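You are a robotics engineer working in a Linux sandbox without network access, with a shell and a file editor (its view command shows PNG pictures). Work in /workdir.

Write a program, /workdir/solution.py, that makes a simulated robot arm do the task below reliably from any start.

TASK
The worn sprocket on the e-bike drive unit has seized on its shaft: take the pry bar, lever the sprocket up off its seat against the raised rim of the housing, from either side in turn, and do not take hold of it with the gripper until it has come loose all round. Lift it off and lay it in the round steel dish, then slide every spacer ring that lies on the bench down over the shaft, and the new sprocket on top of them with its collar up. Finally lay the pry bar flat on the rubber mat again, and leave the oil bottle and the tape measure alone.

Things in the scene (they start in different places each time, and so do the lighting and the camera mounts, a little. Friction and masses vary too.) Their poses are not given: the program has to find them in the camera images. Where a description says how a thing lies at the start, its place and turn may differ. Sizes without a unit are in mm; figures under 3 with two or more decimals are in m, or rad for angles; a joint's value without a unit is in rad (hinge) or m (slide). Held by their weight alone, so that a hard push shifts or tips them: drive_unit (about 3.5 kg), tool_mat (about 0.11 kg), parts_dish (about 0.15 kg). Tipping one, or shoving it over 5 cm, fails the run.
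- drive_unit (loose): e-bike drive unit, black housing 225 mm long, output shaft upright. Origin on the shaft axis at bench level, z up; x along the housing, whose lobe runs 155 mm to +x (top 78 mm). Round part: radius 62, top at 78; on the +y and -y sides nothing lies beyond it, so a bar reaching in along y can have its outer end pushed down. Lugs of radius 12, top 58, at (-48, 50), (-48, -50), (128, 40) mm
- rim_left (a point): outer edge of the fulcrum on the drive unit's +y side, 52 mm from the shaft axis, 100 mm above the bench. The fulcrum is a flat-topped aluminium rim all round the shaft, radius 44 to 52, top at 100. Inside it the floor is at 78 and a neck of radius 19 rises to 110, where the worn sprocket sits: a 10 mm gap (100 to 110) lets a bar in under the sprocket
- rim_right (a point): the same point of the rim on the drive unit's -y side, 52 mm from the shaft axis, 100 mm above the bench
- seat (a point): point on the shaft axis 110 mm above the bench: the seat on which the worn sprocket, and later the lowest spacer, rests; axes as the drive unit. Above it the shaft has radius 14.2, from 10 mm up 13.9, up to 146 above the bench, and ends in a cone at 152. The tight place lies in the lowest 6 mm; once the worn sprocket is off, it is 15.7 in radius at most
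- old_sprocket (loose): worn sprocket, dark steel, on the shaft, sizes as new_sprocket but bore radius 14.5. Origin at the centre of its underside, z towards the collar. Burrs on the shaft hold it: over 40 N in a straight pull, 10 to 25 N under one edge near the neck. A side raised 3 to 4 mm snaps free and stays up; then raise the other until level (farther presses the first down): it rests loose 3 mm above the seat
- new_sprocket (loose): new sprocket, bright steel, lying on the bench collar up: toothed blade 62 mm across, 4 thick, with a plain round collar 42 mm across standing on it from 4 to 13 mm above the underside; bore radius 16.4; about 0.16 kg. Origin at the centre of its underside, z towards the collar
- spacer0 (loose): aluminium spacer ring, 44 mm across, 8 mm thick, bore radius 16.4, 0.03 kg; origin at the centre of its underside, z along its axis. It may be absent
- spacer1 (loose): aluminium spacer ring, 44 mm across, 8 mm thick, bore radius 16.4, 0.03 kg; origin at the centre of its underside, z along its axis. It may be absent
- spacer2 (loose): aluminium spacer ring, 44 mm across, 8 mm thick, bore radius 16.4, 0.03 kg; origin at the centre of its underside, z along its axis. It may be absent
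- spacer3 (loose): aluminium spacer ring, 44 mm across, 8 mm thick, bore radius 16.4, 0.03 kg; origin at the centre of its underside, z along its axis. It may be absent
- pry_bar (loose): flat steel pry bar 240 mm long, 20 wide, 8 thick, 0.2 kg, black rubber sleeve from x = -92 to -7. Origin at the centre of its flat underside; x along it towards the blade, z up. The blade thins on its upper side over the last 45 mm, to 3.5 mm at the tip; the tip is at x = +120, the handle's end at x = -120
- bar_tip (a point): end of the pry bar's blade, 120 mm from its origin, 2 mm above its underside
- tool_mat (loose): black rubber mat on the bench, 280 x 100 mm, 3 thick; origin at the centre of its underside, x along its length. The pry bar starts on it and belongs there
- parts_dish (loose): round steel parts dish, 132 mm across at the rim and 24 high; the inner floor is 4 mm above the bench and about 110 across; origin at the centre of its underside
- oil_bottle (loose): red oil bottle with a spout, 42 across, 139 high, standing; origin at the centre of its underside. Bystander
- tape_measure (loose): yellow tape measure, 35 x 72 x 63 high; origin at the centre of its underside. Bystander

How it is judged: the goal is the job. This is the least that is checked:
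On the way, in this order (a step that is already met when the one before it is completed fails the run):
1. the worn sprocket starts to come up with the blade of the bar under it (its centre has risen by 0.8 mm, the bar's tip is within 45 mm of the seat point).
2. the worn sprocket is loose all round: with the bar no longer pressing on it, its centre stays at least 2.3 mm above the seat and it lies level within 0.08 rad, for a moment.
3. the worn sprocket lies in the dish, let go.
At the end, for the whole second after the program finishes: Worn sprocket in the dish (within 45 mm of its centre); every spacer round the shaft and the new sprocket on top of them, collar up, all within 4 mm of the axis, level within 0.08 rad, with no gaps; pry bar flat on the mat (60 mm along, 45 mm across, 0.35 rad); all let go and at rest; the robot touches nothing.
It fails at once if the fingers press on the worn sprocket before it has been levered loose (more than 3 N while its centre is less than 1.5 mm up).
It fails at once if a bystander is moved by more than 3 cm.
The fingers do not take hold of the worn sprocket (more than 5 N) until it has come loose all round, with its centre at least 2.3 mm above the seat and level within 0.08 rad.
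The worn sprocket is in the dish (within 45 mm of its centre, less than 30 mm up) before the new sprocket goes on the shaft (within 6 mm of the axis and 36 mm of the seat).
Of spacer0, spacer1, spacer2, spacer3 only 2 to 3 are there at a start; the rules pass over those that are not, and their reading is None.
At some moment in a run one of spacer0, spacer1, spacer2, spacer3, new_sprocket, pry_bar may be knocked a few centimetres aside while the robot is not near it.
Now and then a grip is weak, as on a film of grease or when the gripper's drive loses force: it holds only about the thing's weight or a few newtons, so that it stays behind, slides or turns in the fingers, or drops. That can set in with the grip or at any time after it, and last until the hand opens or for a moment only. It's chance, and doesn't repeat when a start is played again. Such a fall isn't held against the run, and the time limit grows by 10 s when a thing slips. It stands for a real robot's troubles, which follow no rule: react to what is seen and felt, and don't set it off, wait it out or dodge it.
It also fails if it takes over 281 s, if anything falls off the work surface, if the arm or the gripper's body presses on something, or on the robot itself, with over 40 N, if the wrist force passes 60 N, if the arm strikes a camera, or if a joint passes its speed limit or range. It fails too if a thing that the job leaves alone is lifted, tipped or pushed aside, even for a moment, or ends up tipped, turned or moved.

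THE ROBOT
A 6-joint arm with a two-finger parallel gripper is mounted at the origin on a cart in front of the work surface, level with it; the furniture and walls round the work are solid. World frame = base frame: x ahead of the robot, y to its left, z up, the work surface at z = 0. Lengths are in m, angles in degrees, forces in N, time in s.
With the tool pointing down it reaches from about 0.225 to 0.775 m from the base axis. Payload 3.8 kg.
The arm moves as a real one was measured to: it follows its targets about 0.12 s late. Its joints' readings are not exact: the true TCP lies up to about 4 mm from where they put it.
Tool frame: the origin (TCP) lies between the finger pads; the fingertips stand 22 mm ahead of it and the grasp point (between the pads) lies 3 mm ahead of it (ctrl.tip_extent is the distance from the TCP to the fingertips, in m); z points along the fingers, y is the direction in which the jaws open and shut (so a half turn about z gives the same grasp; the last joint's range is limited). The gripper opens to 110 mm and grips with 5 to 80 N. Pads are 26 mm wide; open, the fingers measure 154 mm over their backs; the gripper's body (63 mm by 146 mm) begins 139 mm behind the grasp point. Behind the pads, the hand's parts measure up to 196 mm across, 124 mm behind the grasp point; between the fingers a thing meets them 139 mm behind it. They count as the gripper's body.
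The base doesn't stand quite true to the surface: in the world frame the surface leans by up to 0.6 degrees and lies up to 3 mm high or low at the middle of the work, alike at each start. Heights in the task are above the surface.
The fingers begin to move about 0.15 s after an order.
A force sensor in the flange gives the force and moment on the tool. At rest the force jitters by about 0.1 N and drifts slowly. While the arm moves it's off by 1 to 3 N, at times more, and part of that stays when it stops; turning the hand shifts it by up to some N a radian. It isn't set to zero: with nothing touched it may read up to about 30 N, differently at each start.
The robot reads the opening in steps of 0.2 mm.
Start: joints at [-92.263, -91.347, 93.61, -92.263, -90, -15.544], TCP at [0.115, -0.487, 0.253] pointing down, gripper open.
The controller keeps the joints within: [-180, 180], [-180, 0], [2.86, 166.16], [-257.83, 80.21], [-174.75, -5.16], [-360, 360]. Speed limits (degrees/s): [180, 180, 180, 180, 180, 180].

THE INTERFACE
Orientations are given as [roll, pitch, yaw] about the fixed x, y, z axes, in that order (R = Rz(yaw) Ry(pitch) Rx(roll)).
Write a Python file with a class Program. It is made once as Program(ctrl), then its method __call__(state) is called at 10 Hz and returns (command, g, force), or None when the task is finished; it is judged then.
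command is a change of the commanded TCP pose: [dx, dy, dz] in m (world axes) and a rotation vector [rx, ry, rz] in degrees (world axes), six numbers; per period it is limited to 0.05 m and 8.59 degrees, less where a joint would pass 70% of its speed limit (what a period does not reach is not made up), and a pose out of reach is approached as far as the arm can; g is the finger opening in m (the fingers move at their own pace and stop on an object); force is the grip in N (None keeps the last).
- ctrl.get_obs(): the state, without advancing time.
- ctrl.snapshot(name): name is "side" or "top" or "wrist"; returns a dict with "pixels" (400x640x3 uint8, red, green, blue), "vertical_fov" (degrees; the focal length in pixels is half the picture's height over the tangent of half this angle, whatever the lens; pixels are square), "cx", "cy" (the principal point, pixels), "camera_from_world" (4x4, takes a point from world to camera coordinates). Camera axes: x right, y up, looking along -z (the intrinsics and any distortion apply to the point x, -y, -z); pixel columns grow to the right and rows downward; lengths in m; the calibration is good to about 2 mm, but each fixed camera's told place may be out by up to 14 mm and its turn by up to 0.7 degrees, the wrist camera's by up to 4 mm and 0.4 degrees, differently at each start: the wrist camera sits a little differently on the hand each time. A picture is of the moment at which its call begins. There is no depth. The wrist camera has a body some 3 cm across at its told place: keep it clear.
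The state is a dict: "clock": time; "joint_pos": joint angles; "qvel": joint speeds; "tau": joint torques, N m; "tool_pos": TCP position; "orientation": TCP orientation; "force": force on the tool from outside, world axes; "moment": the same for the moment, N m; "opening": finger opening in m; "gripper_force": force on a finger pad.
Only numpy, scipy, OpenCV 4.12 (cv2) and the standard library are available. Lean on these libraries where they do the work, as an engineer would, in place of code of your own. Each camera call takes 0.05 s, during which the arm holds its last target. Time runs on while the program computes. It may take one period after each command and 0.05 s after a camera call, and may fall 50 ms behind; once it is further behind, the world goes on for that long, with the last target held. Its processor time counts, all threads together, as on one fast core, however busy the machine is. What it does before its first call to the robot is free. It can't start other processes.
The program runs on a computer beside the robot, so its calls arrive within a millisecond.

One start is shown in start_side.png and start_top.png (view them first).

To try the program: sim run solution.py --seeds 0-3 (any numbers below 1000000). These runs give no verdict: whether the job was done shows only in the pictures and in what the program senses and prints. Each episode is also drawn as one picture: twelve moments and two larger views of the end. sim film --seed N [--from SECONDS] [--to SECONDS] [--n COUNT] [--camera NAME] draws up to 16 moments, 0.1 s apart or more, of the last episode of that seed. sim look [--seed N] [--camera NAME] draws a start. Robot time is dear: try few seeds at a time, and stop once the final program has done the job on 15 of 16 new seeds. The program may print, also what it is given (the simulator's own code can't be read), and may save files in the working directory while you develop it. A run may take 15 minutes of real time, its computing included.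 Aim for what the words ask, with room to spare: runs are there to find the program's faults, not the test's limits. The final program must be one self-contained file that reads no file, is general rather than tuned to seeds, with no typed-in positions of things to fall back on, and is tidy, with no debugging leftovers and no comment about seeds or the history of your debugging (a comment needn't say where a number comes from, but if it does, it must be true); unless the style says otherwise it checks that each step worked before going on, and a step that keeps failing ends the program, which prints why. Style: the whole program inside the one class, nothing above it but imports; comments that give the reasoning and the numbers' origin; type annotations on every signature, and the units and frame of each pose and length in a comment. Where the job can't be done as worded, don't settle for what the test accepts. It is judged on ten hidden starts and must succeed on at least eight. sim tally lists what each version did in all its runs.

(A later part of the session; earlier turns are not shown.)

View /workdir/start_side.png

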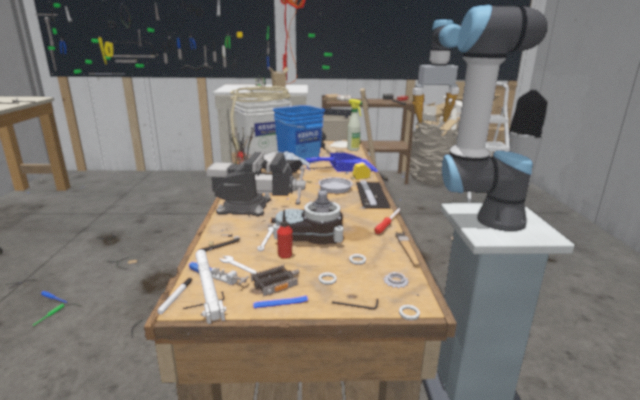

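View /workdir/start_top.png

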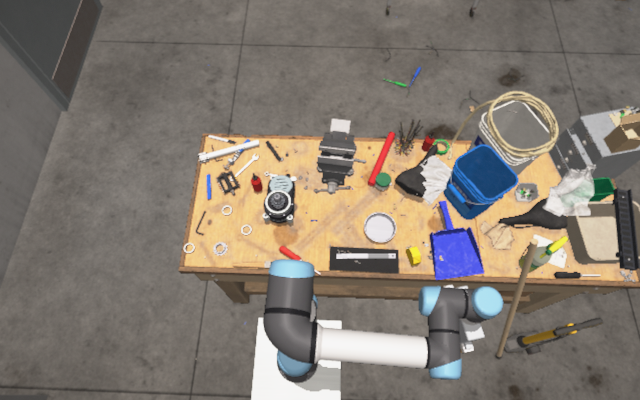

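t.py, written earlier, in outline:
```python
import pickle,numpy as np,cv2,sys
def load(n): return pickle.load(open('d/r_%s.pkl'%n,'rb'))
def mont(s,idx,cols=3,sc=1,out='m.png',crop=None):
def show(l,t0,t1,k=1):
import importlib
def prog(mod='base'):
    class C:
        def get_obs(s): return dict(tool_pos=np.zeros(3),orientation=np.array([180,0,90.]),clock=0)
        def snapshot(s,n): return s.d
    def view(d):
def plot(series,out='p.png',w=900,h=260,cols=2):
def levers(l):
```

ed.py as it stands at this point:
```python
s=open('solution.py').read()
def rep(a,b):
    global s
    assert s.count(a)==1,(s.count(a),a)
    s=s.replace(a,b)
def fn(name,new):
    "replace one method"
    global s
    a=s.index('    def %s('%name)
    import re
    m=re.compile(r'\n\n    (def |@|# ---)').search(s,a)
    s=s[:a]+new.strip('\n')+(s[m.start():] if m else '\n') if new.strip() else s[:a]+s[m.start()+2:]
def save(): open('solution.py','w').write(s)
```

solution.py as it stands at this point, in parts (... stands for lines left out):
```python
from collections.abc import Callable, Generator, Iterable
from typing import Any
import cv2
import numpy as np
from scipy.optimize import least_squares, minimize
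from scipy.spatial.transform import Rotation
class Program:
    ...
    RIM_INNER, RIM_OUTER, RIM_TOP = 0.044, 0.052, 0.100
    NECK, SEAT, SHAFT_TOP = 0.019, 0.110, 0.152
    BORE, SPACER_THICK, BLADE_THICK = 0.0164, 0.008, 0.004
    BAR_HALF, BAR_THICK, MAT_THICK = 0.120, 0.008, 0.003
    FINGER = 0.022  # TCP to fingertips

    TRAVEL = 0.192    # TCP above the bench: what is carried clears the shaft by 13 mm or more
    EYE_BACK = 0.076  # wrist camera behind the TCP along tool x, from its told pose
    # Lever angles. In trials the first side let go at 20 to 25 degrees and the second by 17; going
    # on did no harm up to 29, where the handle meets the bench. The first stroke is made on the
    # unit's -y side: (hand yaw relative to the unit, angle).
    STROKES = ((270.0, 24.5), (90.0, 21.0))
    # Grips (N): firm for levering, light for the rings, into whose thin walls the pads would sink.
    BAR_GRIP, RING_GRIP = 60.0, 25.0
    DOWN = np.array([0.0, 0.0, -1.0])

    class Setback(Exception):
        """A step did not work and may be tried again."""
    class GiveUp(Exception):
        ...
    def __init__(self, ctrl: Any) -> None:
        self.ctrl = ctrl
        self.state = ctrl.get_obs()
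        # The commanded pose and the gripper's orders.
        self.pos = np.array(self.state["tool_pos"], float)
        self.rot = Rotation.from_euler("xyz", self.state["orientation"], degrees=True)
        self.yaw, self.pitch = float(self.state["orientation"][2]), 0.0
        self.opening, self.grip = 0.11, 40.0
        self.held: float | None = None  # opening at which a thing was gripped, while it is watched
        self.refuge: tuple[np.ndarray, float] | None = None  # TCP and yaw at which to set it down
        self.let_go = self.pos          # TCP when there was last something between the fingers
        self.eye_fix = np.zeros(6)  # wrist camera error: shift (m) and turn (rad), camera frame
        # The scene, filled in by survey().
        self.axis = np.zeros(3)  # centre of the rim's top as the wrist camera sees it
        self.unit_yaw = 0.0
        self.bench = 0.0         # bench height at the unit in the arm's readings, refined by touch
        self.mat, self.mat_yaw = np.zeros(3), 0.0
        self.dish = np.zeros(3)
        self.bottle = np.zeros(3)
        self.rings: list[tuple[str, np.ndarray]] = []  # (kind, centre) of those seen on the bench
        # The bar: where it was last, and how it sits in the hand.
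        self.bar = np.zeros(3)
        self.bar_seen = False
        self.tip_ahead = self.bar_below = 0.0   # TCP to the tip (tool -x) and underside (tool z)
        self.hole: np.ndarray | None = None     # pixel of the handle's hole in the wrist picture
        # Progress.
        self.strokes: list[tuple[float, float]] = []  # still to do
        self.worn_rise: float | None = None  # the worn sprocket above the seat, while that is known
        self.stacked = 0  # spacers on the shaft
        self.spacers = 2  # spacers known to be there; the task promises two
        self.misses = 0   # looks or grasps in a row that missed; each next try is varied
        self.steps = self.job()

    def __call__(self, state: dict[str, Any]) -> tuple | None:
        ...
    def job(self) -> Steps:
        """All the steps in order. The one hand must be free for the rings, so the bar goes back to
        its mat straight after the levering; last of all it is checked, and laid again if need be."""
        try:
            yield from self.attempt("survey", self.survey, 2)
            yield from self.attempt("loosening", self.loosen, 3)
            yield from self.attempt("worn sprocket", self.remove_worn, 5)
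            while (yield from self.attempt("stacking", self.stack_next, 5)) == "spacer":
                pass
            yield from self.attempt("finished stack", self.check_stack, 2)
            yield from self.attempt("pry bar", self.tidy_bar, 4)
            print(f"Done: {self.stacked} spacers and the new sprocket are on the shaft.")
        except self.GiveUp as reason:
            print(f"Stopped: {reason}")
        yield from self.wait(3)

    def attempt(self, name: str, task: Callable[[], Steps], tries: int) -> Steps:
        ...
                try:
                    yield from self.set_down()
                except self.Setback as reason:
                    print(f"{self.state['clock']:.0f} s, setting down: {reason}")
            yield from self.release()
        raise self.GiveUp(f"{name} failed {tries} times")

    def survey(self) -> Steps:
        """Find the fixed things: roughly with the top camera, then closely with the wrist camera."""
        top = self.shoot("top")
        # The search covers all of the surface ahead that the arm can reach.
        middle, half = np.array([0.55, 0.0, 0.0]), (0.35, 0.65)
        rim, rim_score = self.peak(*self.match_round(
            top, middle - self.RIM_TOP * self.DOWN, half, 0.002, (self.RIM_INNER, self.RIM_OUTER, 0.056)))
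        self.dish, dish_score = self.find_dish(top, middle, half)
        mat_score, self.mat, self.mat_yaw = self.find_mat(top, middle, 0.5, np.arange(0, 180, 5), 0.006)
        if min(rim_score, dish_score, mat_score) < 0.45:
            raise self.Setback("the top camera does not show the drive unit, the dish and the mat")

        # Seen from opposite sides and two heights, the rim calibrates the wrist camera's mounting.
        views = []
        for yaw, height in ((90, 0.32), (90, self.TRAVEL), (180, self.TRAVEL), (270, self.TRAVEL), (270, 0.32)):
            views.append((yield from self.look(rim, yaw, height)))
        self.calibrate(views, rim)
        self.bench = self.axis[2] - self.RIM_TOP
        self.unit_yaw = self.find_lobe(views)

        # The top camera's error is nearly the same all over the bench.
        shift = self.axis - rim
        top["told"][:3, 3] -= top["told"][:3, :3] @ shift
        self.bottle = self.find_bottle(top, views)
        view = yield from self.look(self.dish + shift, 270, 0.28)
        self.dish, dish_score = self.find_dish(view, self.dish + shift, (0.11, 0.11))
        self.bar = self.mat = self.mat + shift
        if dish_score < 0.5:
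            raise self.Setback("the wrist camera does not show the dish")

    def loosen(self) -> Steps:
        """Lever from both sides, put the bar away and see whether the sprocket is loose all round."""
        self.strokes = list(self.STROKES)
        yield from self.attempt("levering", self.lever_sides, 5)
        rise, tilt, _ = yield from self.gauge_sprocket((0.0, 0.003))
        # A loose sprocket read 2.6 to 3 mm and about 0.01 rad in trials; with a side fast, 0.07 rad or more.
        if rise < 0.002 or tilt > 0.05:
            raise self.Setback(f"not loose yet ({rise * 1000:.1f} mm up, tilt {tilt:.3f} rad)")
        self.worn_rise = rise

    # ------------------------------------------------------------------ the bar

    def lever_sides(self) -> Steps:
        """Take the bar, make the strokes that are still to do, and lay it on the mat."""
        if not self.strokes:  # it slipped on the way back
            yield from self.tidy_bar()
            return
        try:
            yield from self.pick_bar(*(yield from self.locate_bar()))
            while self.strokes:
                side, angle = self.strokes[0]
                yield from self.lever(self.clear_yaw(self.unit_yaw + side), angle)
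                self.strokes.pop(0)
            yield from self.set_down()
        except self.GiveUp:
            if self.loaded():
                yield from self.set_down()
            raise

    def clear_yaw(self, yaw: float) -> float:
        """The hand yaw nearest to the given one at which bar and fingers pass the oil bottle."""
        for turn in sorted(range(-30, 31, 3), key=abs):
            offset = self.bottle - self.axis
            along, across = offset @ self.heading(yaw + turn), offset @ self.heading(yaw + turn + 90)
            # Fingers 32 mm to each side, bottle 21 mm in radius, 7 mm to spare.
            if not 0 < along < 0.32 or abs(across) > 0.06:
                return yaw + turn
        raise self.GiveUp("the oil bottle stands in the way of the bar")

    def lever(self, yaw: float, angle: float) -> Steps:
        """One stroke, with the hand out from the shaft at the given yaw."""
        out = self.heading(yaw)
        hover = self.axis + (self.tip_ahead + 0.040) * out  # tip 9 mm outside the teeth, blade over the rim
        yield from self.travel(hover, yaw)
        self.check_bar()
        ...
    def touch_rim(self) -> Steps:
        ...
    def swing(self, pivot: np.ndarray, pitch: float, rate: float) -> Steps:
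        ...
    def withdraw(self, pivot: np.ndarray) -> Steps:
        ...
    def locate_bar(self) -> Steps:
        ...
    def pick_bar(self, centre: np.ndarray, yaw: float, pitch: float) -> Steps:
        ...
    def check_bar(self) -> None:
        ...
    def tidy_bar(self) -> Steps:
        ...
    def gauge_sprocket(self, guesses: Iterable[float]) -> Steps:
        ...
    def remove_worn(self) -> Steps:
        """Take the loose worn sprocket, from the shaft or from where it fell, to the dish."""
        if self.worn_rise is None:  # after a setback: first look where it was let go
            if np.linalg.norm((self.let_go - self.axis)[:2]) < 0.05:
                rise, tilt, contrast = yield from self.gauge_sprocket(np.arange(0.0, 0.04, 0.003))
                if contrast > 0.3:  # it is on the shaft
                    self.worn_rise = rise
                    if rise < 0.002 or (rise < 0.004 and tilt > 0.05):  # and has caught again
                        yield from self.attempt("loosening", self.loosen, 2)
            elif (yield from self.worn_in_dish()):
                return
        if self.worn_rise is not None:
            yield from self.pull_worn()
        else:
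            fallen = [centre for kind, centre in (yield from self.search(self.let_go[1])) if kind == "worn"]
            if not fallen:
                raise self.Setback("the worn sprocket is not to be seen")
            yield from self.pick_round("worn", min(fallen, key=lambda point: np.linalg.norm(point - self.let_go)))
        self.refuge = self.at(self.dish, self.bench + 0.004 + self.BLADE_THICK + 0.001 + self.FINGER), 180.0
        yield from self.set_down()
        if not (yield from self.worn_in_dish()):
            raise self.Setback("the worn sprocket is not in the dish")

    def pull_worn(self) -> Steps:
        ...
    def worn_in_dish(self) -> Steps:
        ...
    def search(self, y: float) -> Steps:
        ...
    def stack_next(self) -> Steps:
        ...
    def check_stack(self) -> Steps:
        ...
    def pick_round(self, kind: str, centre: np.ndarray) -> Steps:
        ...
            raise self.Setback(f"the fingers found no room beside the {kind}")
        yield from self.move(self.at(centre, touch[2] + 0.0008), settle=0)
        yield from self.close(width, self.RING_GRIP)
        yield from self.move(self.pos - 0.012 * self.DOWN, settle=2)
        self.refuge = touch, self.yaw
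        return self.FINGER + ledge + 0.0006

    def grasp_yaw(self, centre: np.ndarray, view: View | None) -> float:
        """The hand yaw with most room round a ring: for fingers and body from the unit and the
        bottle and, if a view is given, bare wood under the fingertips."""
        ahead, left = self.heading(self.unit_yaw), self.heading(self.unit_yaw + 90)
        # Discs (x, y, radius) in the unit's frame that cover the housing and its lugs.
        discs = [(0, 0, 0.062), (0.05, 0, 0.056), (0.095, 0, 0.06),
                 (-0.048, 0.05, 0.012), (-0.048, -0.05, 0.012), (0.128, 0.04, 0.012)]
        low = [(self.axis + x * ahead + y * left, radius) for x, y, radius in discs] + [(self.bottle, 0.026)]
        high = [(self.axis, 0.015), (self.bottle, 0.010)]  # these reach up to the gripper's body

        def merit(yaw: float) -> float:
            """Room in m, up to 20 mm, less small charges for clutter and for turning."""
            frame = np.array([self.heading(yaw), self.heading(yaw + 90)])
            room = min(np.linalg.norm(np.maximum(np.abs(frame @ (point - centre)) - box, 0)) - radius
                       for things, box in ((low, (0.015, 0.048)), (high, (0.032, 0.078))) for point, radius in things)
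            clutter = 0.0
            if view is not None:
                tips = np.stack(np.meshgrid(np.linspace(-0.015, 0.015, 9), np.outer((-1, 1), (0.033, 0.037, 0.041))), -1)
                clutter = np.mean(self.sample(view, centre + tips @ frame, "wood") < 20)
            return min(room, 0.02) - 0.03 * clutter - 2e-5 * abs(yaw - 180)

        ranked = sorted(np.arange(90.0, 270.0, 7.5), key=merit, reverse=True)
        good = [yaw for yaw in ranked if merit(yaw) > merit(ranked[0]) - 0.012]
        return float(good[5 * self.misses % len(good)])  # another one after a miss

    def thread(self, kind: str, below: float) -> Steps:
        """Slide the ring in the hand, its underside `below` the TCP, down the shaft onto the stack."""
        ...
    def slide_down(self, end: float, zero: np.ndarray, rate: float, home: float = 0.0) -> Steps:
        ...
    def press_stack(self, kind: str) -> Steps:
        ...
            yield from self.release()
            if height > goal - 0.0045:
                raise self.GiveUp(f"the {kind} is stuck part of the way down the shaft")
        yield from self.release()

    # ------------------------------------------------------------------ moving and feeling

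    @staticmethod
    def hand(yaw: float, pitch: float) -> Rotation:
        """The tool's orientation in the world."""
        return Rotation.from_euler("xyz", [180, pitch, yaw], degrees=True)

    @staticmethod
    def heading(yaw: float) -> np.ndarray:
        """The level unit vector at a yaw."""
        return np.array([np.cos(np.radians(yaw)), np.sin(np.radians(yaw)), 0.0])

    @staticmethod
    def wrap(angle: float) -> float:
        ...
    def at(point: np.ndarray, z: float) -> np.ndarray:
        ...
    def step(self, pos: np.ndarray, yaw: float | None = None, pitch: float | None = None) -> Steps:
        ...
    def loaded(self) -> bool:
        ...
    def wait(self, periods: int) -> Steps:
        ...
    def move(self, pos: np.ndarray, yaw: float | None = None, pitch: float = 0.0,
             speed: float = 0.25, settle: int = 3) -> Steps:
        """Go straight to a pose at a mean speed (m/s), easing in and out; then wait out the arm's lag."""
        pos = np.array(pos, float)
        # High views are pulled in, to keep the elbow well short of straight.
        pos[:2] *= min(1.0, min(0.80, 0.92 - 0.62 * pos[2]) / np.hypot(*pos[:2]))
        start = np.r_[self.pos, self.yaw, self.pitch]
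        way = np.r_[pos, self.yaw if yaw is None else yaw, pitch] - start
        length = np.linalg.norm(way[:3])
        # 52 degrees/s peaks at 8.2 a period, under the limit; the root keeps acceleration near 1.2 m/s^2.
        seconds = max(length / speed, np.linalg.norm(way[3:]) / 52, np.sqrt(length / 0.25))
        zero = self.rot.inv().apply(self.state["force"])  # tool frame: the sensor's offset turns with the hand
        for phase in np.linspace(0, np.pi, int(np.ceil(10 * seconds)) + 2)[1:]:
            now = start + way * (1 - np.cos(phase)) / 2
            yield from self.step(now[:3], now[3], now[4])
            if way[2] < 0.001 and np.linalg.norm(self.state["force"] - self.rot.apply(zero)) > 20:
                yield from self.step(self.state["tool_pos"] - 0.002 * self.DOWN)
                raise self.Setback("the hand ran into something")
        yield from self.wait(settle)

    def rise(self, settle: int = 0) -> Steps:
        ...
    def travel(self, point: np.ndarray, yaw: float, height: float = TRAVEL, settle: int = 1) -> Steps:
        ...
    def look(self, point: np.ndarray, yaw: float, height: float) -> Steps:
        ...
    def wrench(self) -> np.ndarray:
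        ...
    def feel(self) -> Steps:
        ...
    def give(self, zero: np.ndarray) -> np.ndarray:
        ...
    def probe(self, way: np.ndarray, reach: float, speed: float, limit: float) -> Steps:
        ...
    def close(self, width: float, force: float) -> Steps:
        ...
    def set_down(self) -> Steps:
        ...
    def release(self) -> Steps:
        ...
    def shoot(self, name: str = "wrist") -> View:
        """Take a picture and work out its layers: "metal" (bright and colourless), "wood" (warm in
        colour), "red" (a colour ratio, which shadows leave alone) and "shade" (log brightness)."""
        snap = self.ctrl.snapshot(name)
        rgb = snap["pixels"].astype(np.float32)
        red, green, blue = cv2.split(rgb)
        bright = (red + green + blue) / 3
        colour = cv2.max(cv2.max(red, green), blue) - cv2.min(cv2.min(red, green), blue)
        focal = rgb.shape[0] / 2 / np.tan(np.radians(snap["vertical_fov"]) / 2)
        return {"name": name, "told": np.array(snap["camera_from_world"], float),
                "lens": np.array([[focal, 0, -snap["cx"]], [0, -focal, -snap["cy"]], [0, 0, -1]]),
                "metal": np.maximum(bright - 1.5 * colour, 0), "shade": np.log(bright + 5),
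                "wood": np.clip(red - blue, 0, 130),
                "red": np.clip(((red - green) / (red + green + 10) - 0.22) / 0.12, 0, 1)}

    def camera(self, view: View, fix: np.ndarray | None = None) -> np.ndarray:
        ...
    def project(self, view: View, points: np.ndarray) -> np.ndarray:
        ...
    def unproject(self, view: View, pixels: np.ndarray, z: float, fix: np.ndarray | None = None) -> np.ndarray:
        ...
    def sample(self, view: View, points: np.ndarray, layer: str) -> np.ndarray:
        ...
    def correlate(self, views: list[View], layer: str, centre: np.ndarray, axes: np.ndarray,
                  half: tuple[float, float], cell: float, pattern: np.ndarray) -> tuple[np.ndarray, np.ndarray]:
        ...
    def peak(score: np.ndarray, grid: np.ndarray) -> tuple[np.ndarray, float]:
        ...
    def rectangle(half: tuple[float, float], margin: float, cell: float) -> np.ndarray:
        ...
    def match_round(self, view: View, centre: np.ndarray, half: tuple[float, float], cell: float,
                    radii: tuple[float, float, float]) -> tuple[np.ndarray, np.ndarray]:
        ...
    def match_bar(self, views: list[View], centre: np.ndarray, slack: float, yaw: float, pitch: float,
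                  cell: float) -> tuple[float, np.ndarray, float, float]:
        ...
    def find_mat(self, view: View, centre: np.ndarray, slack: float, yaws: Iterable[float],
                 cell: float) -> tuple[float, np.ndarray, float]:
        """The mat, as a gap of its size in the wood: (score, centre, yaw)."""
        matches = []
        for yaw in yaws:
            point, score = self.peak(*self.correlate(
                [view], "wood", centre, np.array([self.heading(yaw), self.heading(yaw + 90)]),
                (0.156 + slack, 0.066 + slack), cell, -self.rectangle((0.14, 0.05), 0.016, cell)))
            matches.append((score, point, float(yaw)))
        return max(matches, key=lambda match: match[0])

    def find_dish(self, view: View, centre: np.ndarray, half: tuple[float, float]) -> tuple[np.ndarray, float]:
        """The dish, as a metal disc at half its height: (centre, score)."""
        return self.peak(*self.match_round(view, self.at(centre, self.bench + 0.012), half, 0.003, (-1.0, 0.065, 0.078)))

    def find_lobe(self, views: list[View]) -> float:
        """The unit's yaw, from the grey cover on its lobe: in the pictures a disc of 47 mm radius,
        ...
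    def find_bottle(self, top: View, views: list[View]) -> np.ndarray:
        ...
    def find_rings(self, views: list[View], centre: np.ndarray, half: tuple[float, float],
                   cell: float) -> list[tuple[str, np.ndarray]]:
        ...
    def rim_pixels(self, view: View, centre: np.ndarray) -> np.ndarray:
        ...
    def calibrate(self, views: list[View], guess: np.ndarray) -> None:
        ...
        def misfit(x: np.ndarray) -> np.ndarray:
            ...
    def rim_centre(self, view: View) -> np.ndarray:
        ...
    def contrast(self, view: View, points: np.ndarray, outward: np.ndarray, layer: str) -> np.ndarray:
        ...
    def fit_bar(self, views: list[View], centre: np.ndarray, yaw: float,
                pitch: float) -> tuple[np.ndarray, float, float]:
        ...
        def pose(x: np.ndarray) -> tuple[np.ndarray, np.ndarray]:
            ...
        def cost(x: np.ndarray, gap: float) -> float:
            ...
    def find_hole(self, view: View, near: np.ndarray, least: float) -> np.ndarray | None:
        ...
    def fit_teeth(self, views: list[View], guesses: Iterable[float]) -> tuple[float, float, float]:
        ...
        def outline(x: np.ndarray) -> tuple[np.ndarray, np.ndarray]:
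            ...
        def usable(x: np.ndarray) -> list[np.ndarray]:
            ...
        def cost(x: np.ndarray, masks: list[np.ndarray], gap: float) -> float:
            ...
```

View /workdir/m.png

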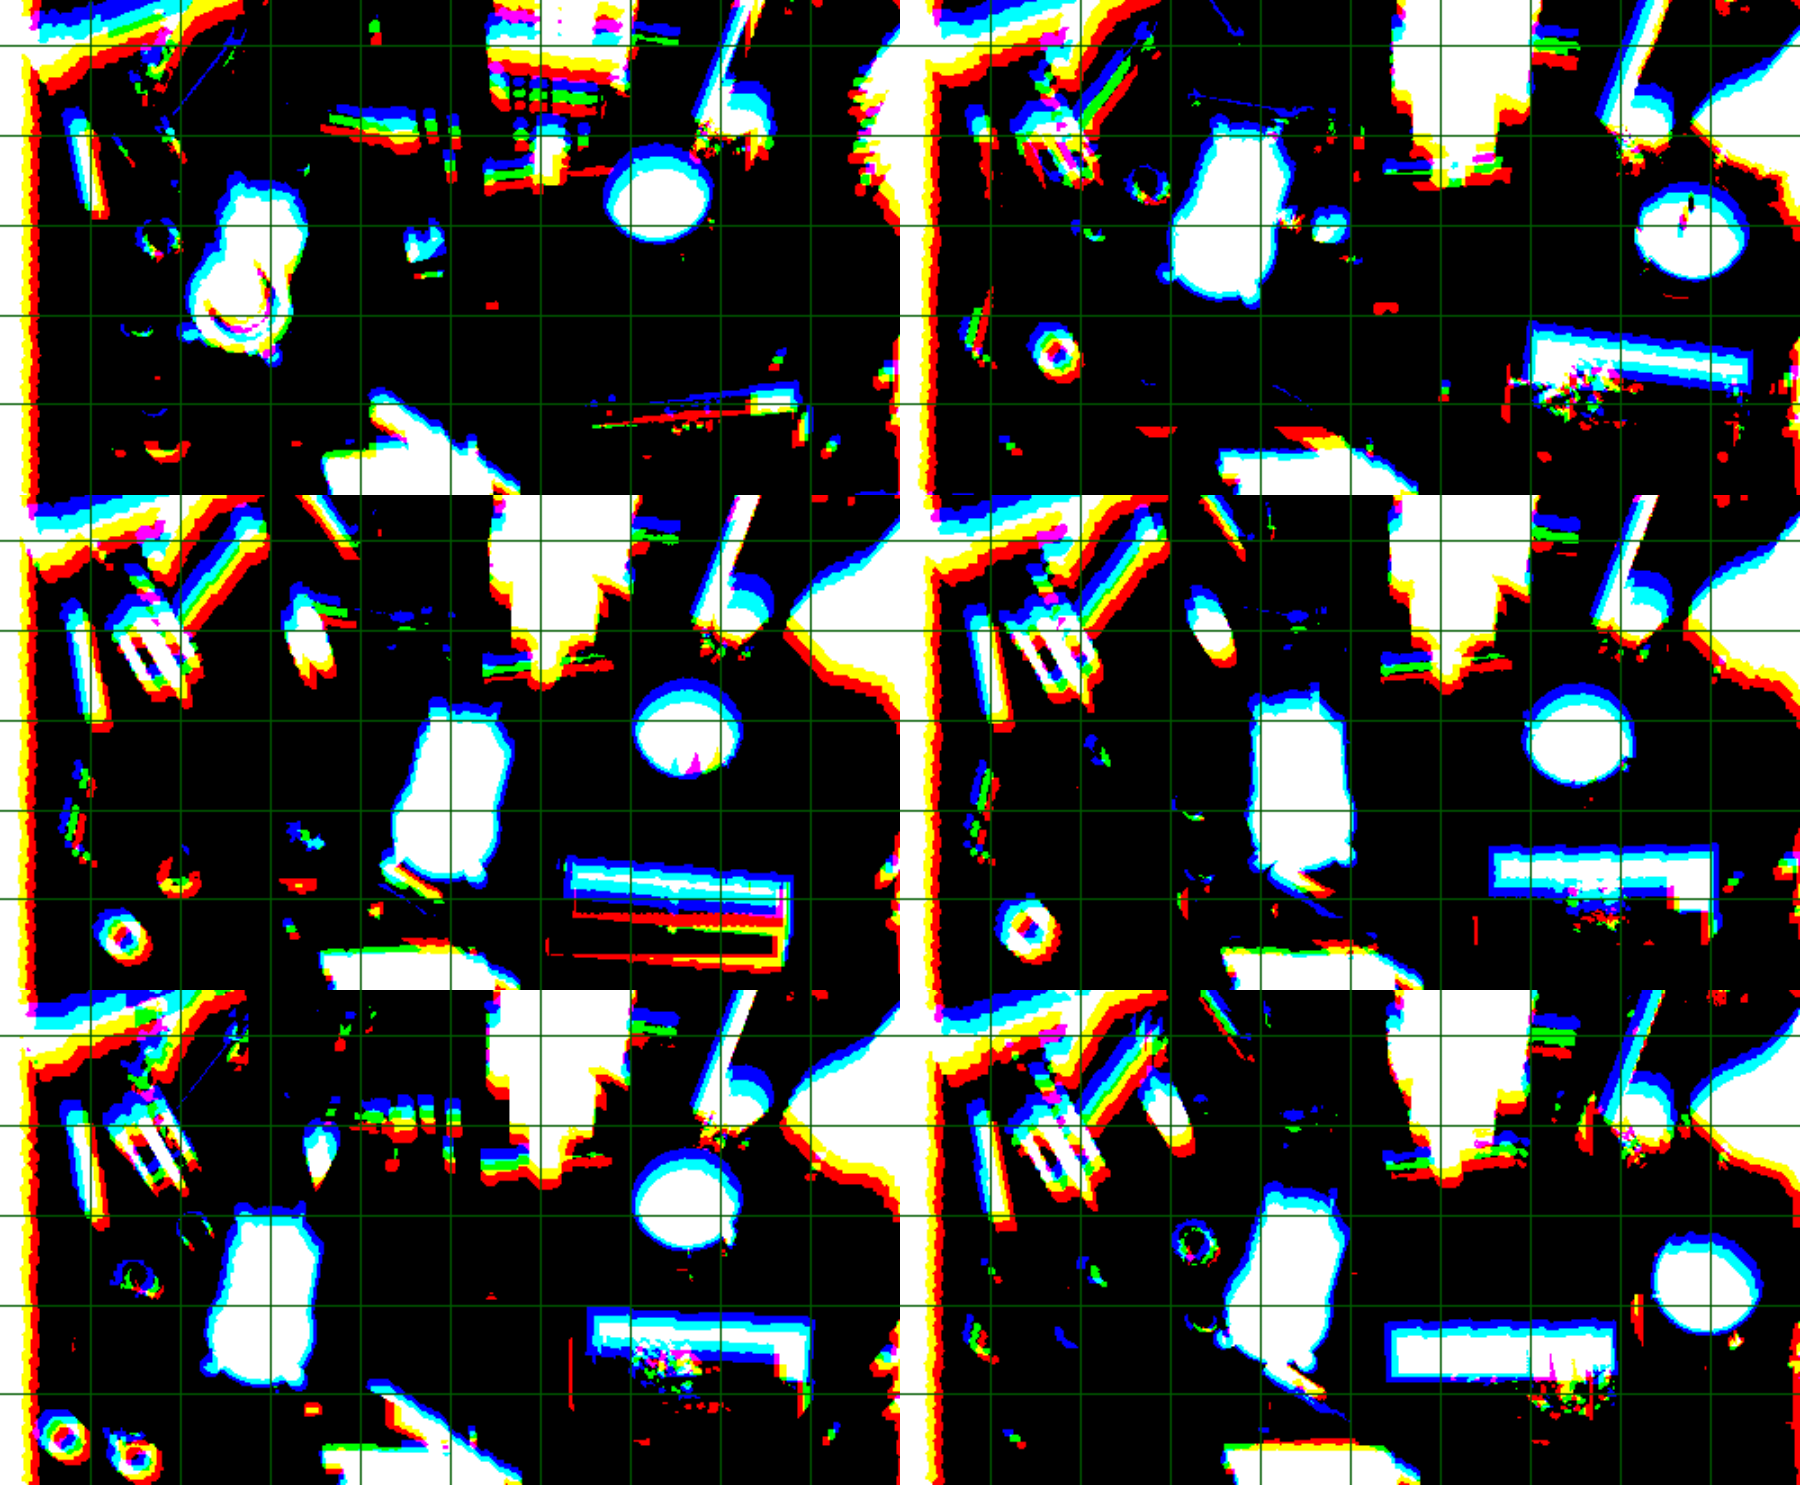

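```bash
cd /workdir; mkdir -p L; for s in $(seq 100 159); do f=$(sim look --seed $s --camera top | awk '{print $2}'); mv $f L/$s.png; done; cat > off5.py <<'E'
from t import *
import glob
p,view=prog('solution'); l,s=load('05397'); ref=s[0]; ax=s[7]['axis']; mid=np.array([.55,0,0])
v=view(ref); rim0,_=p.peak(*p.match_round(v,mid+[0,0,.1],(.35,.65),.002,(.044,.052,.056))); sh=ax-rim0
sift=cv2.SIFT_create(); m=np.zeros((400,640),np.uint8); m[125:290,175:640]=255
g=lambda im:cv2.cvtColor(im,cv2.COLOR_RGB2GRAY); k0,d0=sift.detectAndCompute(g(ref['pixels']),m); R=[]
for f in sorted(glob.glob('L/*.png')):
    im=cv2.imread(f)[...,::-1].copy(); k,d=sift.detectAndCompute(g(im),m); M=cv2.BFMatcher(cv2.NORM_L2,True).match(d,d0)
    H,_=cv2.estimateAffinePartial2D(np.float32([k[a.queryIdx].pt for a in M]),np.float32([k0[a.trainIdx].pt for a in M]),ransacReprojThreshold=2)
    e=dict(ref,pixels=cv2.warpAffine(im,H,(640,400))); v=view(e); v['told'][:3,3]-=v['told'][:3,:3]@sh
    p.axis,sc=p.peak(*p.match_round(v,mid+[0,0,.1],(.35,.65),.002,(.044,.052,.056))); uy=p.find_lobe([v]); dish,_=p.find_dish(v,mid,(.35,.65)); ms,mat,my=p.find_mat(v,mid,.5,np.arange(0,180,5),.006)
    hd=np.linspace([.655,-.04,0],[.665,-.19,0],20); o=p.heading(uy+270); pts=p.axis+np.outer(np.linspace(.06,.265,30),o); fing=p.axis+np.outer(np.linspace(.15,.22,8),o)
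    D=lambda A:np.linalg.norm(A[:,None,:2]-hd[None,:,:2],axis=2).min()
    R.append((round(min(D(pts)-.02,D(fing)-.04),3),f,p.axis[:2],uy,'dish',dish[:2],round(D(dish[None]),3),'mat',mat[:2],my,round(sc,2),round(ms,2)))
for r in sorted(R,key=lambda r:r[0])[:10]: print(*r)
print(); 
for r in sorted(R,key=lambda r:r[6])[:8]: print(*r)
A=np.array([np.r_[r[2],r[3],r[5],r[8],r[9],r[10],r[11]] for r in R]); print(A.min(0),A.max(0),sep='\n')
E
python3 off5.py
```

```text
-0.024 L/143.png [0.586 0.108] 15.0 dish [ 0.64  -0.246] 0.061 mat [ 0.491 -0.266] 85.0 0.68 0.95
-0.02 L/134.png [0.604 0.176] 8.0 dish [ 0.565 -0.249] 0.116 mat [ 0.411 -0.283] 85.0 0.75 0.92
-0.006 L/135.png [0.558 0.146] 17.0 dish [ 0.55  -0.375] 0.218 mat [ 0.538 -0.131] 85.0 0.76 0.96
0.004 L/138.png [0.56  0.186] 14.0 dish [ 0.55  -0.261] 0.135 mat [ 0.407 -0.253] 85.0 0.73 0.95
0.005 L/107.png [0.588 0.1  ] 7.0 dish [ 0.511 -0.381] 0.245 mat [ 0.53  -0.155] 85.0 0.73 0.95
0.005 L/115.png [0.578 0.078] 10.0 dish [ 0.535 -0.228] 0.135 mat [ 0.385 -0.305] 85.0 0.74 0.89
0.008 L/116.png [0.556 0.082] 15.0 dish [ 0.556 -0.363] 0.204 mat [ 0.446 -0.16 ] 85.0 0.75 0.93
0.011 L/120.png [0.588 0.128] 5.0 dish [ 0.619 -0.237] 0.066 mat [ 0.46  -0.306] 90.0 0.76 0.96
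0.024 L/129.png [0.548 0.128] 12.0 dish [ 0.61  -0.321] 0.142 mat [ 0.424 -0.282] 95.0 0.71 0.97
0.03 L/155.png [0.574 0.11 ] 4.0 dish [ 0.592 -0.393] 0.216 mat [ 0.516 -0.16 ] 95.0 0.74 0.94

0.064 L/124.png [0.53  0.082] 7.0 dish [ 0.625 -0.207] 0.043 mat [ 0.468 -0.252] 85.0 0.74 0.95
0.035 L/152.png [0.58  0.146] 0.0 dish [ 0.616 -0.198] 0.05 mat [ 0.478 -0.318] 90.0 0.74 0.93
0.139 L/158.png [0.476 0.232] 2.0 dish [ 0.616 -0.21 ] 0.053 mat [ 0.428 -0.296] 85.0 0.76 0.93
0.064 L/139.png [0.61  0.192] -15.0 dish [ 0.616 -0.222] 0.059 mat [ 0.459 -0.215] 85.0 0.73 0.95
0.053 L/133.png [0.56  0.056] 2.0 dish [ 0.64  -0.246] 0.061 mat [ 0.496 -0.246] 90.0 0.7 0.93
-0.024 L/143.png [0.586 0.108] 15.0 dish [ 0.64  -0.246] 0.061 mat [ 0.491 -0.266] 85.0 0.68 0.95
0.198 L/154.png [0.456 0.182] -11.0 dish [ 0.625 -0.24 ] 0.064 mat [ 0.474 -0.235] 95.0 0.67 0.96
0.011 L/120.png [0.588 0.128] 5.0 dish [ 0.619 -0.237] 0.066 mat [ 0.46  -0.306] 90.0 0.76 0.96
[  0.456  -0.034 -17.      0.505  -0.417   0.383  -0.337  80.      0.65    0.84 ]
[ 0.61   0.232 17.     0.64  -0.198  0.55  -0.12  95.     0.77   0.97 ]
```

```bash
cd /workdir; python3 - <<'E'
from ed import *
rep('''            yield from self.attempt("survey", self.survey, 2)
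''','''            top = self.shoot("top")  # now, while the arm is out of its way
            yield from self.attempt("survey", lambda: self.survey(top), 2)
''')
rep('''    def survey(self) -> Steps:
        """Find the fixed things: roughly with the top camera, then closely with the wrist camera."""
        top = self.shoot("top")
''','''    def survey(self, top: View) -> Steps:
        """Find the large things, roughly in the top picture and then closely with the wrist camera,
        and plan the moves that go low between them."""
''')
rep('''        view = yield from self.look(self.dish + shift, 270, 0.28)
        self.dish, dish_score = self.find_dish(view, self.dish + shift, (0.11, 0.11))
        self.bar = self.mat = self.mat + shift
        if dish_score < 0.5:
            raise self.Setback("the wrist camera does not show the dish")
''','''        self.bar = self.mat = self.mat + shift
        # The deep stroke takes the handle down to 14 mm, so its way must be clear. The shallow one keeps
        # it above the rings that lie on its side.
        right = self.unit_yaw + 270
        view = yield from self.look(self.axis + 0.19 * self.heading(right), right, 0.30)
        self.plan = [(self.lever_yaw(right, view), self.FIRST_ANGLE), (self.lever_yaw(right - 180, None), self.SECOND_ANGLE)]
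        view = yield from self.look(self.dish + shift, 270, 0.28)
        self.dish, dish_score = self.find_dish(view, self.dish + shift, (0.11, 0.11))
        if dish_score < 0.5:
            raise self.Setback("the wrist camera does not show the dish")
        self.dish_spot = self.place_in_dish(view)

    def lever_yaw(self, square: float, view: View | None) -> float:
        """The hand yaw, near the one square to the unit's side, at which bar and fingers pass the oil
        bottle and, if a view from above their way is given, whatever else lies or reaches there."""
        bottle = self.bottle - self.axis
        # Fingers 32 mm to each side, bottle 21 mm in radius, 7 mm to spare.
        yaws = [yaw for yaw in square + np.arange(-24, 25, 3)
                if not 0 < bottle @ self.heading(yaw) < 0.32 or abs(bottle @ self.heading(yaw + 90)) > 0.06]
        if not yaws:
            raise self.GiveUp("the oil bottle stands in the way of the bar")
        things = np.empty((0, 3))
        if view is not None:
            things = self.clutter(view, self.at(self.axis + 0.19 * self.heading(square), self.bench + 0.06), 0.0)

        def merit(yaw: float) -> float:
            """Room (m) for handle and fingers, up to 15 mm, less a charge for turning."""
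            out = self.heading(yaw)
            return min(self.room(things, self.axis + 0.22 * out, yaw, (0.045, 0.01)),
                       self.room(things, self.axis + 0.185 * out, yaw, (0.035, 0.028)), 0.015) - 0.0004 * abs(yaw - square)

        return float(max(yaws, key=merit))

    def place_in_dish(self, view: View) -> tuple[np.ndarray, float]:
        """The point in the dish and the hand yaw that keep the fingers farthest from anything that may
        reach over it. Its floor leaves the sprocket 24 mm of play, of which 15 are used."""
        things = self.clutter(view, self.at(self.dish, self.bench + 0.09), 0.06)
        spots = [self.dish] + [self.dish + 0.015 * self.heading(yaw) for yaw in range(0, 360, 45)]
        return max(((spot, yaw) for spot in spots for yaw in (180.0, 157.5, 202.5, 135.0, 225.0, 112.5, 247.5, 90.0)),
                   key=lambda option: min(self.room(things, *option, (0.018, 0.048)), 0.05))

    def room(self, points: np.ndarray, centre: np.ndarray, yaw: float, half: tuple[float, float],
             radii: np.ndarray | float = 0.0) -> float:
        """The least gap, seen from above, between discs round `points` and a box with its x axis at
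        `yaw`; negative where they overlap."""
        beyond = np.abs((points - centre) @ np.array([self.heading(yaw), self.heading(yaw + 90)]).T) - half
        gaps = np.linalg.norm(np.maximum(beyond, 0), axis=1) + np.minimum(beyond.max(1), 0) - radii
        return float(gaps.min(initial=1.0))
''')
fn('clear_yaw','')
rep('''                side, angle = self.strokes[0]
                yield from self.lever(self.clear_yaw(self.unit_yaw + side), angle)
''','''                yield from self.lever(*self.strokes[0])
''')
fn('lever_sides','''
    def lever_sides(self) -> Steps:
        """Take the bar, make the strokes that are still to do, and lay it on the mat."""
        if not self.strokes:  # it slipped on the way back
            yield from self.tidy_bar()
            return
        yield from self.pick_bar(*(yield from self.locate_bar()))
        while self.strokes:
            yield from self.lever(*self.strokes[0])
            self.strokes.pop(0)
        yield from self.set_down()
''')
rep("self.strokes = list(self.STROKES)","self.strokes = list(self.plan)")
rep(''' where the handle meets the bench. The first stroke is made on the
    # unit's -y side: (hand yaw relative to the unit, angle).
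    STROKES = ((270.0, 24.5), (90.0, 21.0))''',''' where the handle meets the bench.
    FIRST_ANGLE, SECOND_ANGLE = 24.5, 21.0''')
rep('''        self.bottle = np.zeros(3)
''','''        self.dish_spot = np.zeros(3), 0.0  # where in it to lay the worn sprocket, and the hand's yaw
        self.bottle = np.zeros(3)
        self.plan: list[tuple[float, float]] = []  # the two lever strokes: (hand yaw, angle)
''')
rep("        self.refuge = self.at(self.dish, self.bench + 0.004 + self.BLADE_THICK + 0.001 + self.FINGER), 180.0\n","""        spot, yaw = self.dish_spot  # the dish's floor is 4 mm up
        self.refuge = self.at(spot, self.bench + 0.004 + self.BLADE_THICK + 0.001 + self.FINGER), yaw
""")
fn('grasp_yaw','''
    def grasp_yaw(self, centre: np.ndarray, view: View | None) -> float:
        """The hand yaw with most room round a ring: for fingers and body from the unit and the
        bottle and, if a view is given, bare wood under the fingertips."""
        # Discs (x, y, radius) in the unit's frame that cover the housing and its lugs.
        discs = np.array([(0, 0, 0.062), (0.05, 0, 0.056), (0.095, 0, 0.06),
                          (-0.048, 0.05, 0.012), (-0.048, -0.05, 0.012), (0.128, 0.04, 0.012)])
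        low = np.r_[self.axis + discs[:, :2] @ self.level_axes(self.unit_yaw), [self.bottle]]
        high = np.array([self.axis, self.bottle])  # shaft and spout reach up to the gripper's body
        tips = np.stack(np.meshgrid(np.linspace(-0.015, 0.015, 9), np.outer((-1, 1), (0.033, 0.037, 0.041))), -1)

        def merit(yaw: float) -> float:
            """Room (m), up to 20 mm, less small charges for things under the tips and for turning."""
            room = min(self.room(low, centre, yaw, (0.015, 0.048), np.r_[discs[:, 2], 0.026]),
                       self.room(high, centre, yaw, (0.032, 0.078), 0.015), 0.02)
            bare = 1.0 if view is None else self.sample(view, centre + tips @ self.level_axes(yaw), "bare").mean()
            return room + 0.03 * bare - 2e-5 * abs(yaw - 180)

        ranked = sorted(np.arange(90.0, 270.0, 7.5), key=merit, reverse=True)
        good = [yaw for yaw in ranked if merit(yaw) > merit(ranked[0]) - 0.012]
        return float(good[5 * self.misses % len(good)])  # another one after a miss
''')
rep("np.array([self.heading(yaw), self.heading(yaw + 90)]).T) - half","self.level_axes(yaw).T) - half")
rep("centre, np.array([self.heading(yaw), self.heading(yaw + 90)]),\n                (0.156","centre, self.level_axes(yaw),\n                (0.156")
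rep('''    @staticmethod
    def wrap(''','''    def level_axes(self, yaw: float) -> np.ndarray:
        """The x and y axes, as rows, of a level frame at a yaw."""
        return np.array([self.heading(yaw), self.heading(yaw + 90)])

    @staticmethod
    def wrap(''')
rep('''        zero = self.rot.inv().apply(self.state["force"])  # tool frame: the sensor's offset turns with the hand
''','''        zero = self.wrench()[:3]
''')
rep('''            if way[2] < 0.001 and np.linalg.norm(self.state["force"] - self.rot.apply(zero)) > 20:
                yield from self.step(self.state["tool_pos"] - 0.002 * self.DOWN)
                raise self.Setback("the hand ran into something")
''','''            push = self.wrench()[:3] - zero
            zero = zero + 0.2 * push  # follows the sensor's offset, which shifts as the hand turns
            if way[2] < 0.001 and np.linalg.norm(push) > 15:
                yield from self.step(self.state["tool_pos"] - 0.012 * way[:3] / max(length, 0.012))
                yield from self.wait(3)
                raise self.Setback("the hand ran into something")
''')
rep('''        """Take a picture and work out its layers: "metal" (bright and colourless), "wood" (warm in
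        colour), "red" (a colour ratio, which shadows leave alone) and "shade" (log brightness)."""''','''        """Take a picture and work out its layers: "metal" (bright and colourless), "wood" (warm in
        colour), "shade" (log brightness), and from colour ratios, which shadows leave alone, "red"
        and "bare" (1 where the bench top shows)."""''')
rep('''        focal = rgb''','''        redness = np.clip(((red - green) / (red + green + 10) - 0.22) / 0.12, 0, 1)
        focal = rgb''')
rep('''                "wood": np.clip(red - blue, 0, 130),
                "red": np.clip(((red - green) / (red + green + 10) - 0.22) / 0.12, 0, 1)}''','''                "wood": np.clip(red - blue, 0, 130), "red": redness,
                "bare": ((red - blue) / (red + blue + 10) > 0.125) * (1 - redness)}''')
rep('''    def find_dish(''','''    def clutter(self, view: View, centre: np.ndarray, skip: float) -> np.ndarray:
        """Points at the height of `centre`, from `skip` to 0.13 m round it, where a view from above it
        shows neither bare bench nor the mat. Chips under 9 mm do not count."""
        x, y = np.mgrid[-0.13:0.13:0.003, -0.13:0.13:0.003]
        points = centre + np.stack([x, y, 0 * x], -1)
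        ground = self.unproject(view, self.project(view, points).reshape(-1, 2), self.bench)
        on_mat = np.all(np.abs((ground - self.mat[:2]) @ self.level_axes(self.mat_yaw)[:, :2].T) < (0.155, 0.067), 1)
        taken = (self.sample(view, points, "bare") < 0.5) & ~on_mat.reshape(x.shape) & (np.hypot(x, y) >= skip)
        taken = cv2.morphologyEx(taken.astype(np.uint8), cv2.MORPH_OPEN, np.ones((3, 3)))
        return points[(taken > 0) & (np.hypot(x, y) < 0.13)]

    def find_dish(''')
save()
E
cat > off6.py <<'E'
from t import *
p,view=prog('solution'); S=[]
for n in sys.argv[1:]:
    l,s=load(n); notes=open('d/r_%s.txt'%n).read()
    import re
    sv=[x for x in notes.split('\n') if 'survey' in x][0]; A=[np.array(a.split(),float)/1000 for a in re.findall(r'\[([^\]]*)\]',sv)]
    m=[x for x in notes.split('\n') if 'find_mat' in x][1]; p.mat=np.array(re.findall(r'\[([^\]]*)\]',m)[0].split(),float)/1000; p.mat_yaw=float(m.split()[-1][:-1])
    p.axis,p.bottle,p.dish=A[:3]; p.bench=p.axis[2]-.1; uy=p.find_lobe([view(d) for d in s[1:6]])
    sur=[d for d in s if 'survey' in d['tag']]
    for k,d in enumerate(sur[-2:]):
        if k==0 and len(sur)<8: continue
        v=view(d); im=d['pixels'].copy()
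        if k: T=p.clutter(v,p.at(p.dish,.09),.06); c,yaw=p.place_in_dish(v); c=p.at(c,.09); B=[(c,(.018,.048))]
        else: T=p.clutter(v,p.at(p.axis+.19*p.heading(uy+270),.06),0); yaw=p.lever_yaw(uy+270,v); B=[(p.at(p.axis+r*p.heading(yaw),.06),h) for r,h in((.22,(.045,.01)),(.185,(.035,.028)))]; print(n,'turn',yaw-uy-270)
        for q in p.project(v,T).astype(int): cv2.circle(im,tuple(q),0,(255,0,255),-1)
        for c,h in B: cv2.polylines(im,[p.project(v,c+np.array([(-1,-1),(-1,1),(1,1),(1,-1)])*h@p.level_axes(yaw)).astype(np.int32)],1,(0,255,0))
        S.append(dict(d,pixels=im,tag=n))
mont(S,range(len(S)),4,1.7,crop=(190,0,460,240))
E
sed -i 's/ clear_yaw/ lever_yaw place_in_dish/' harness.py; python3 off6.py 02161 05397 00406 04823 02858 07944 01423 12168
```

View /workdir/m.png

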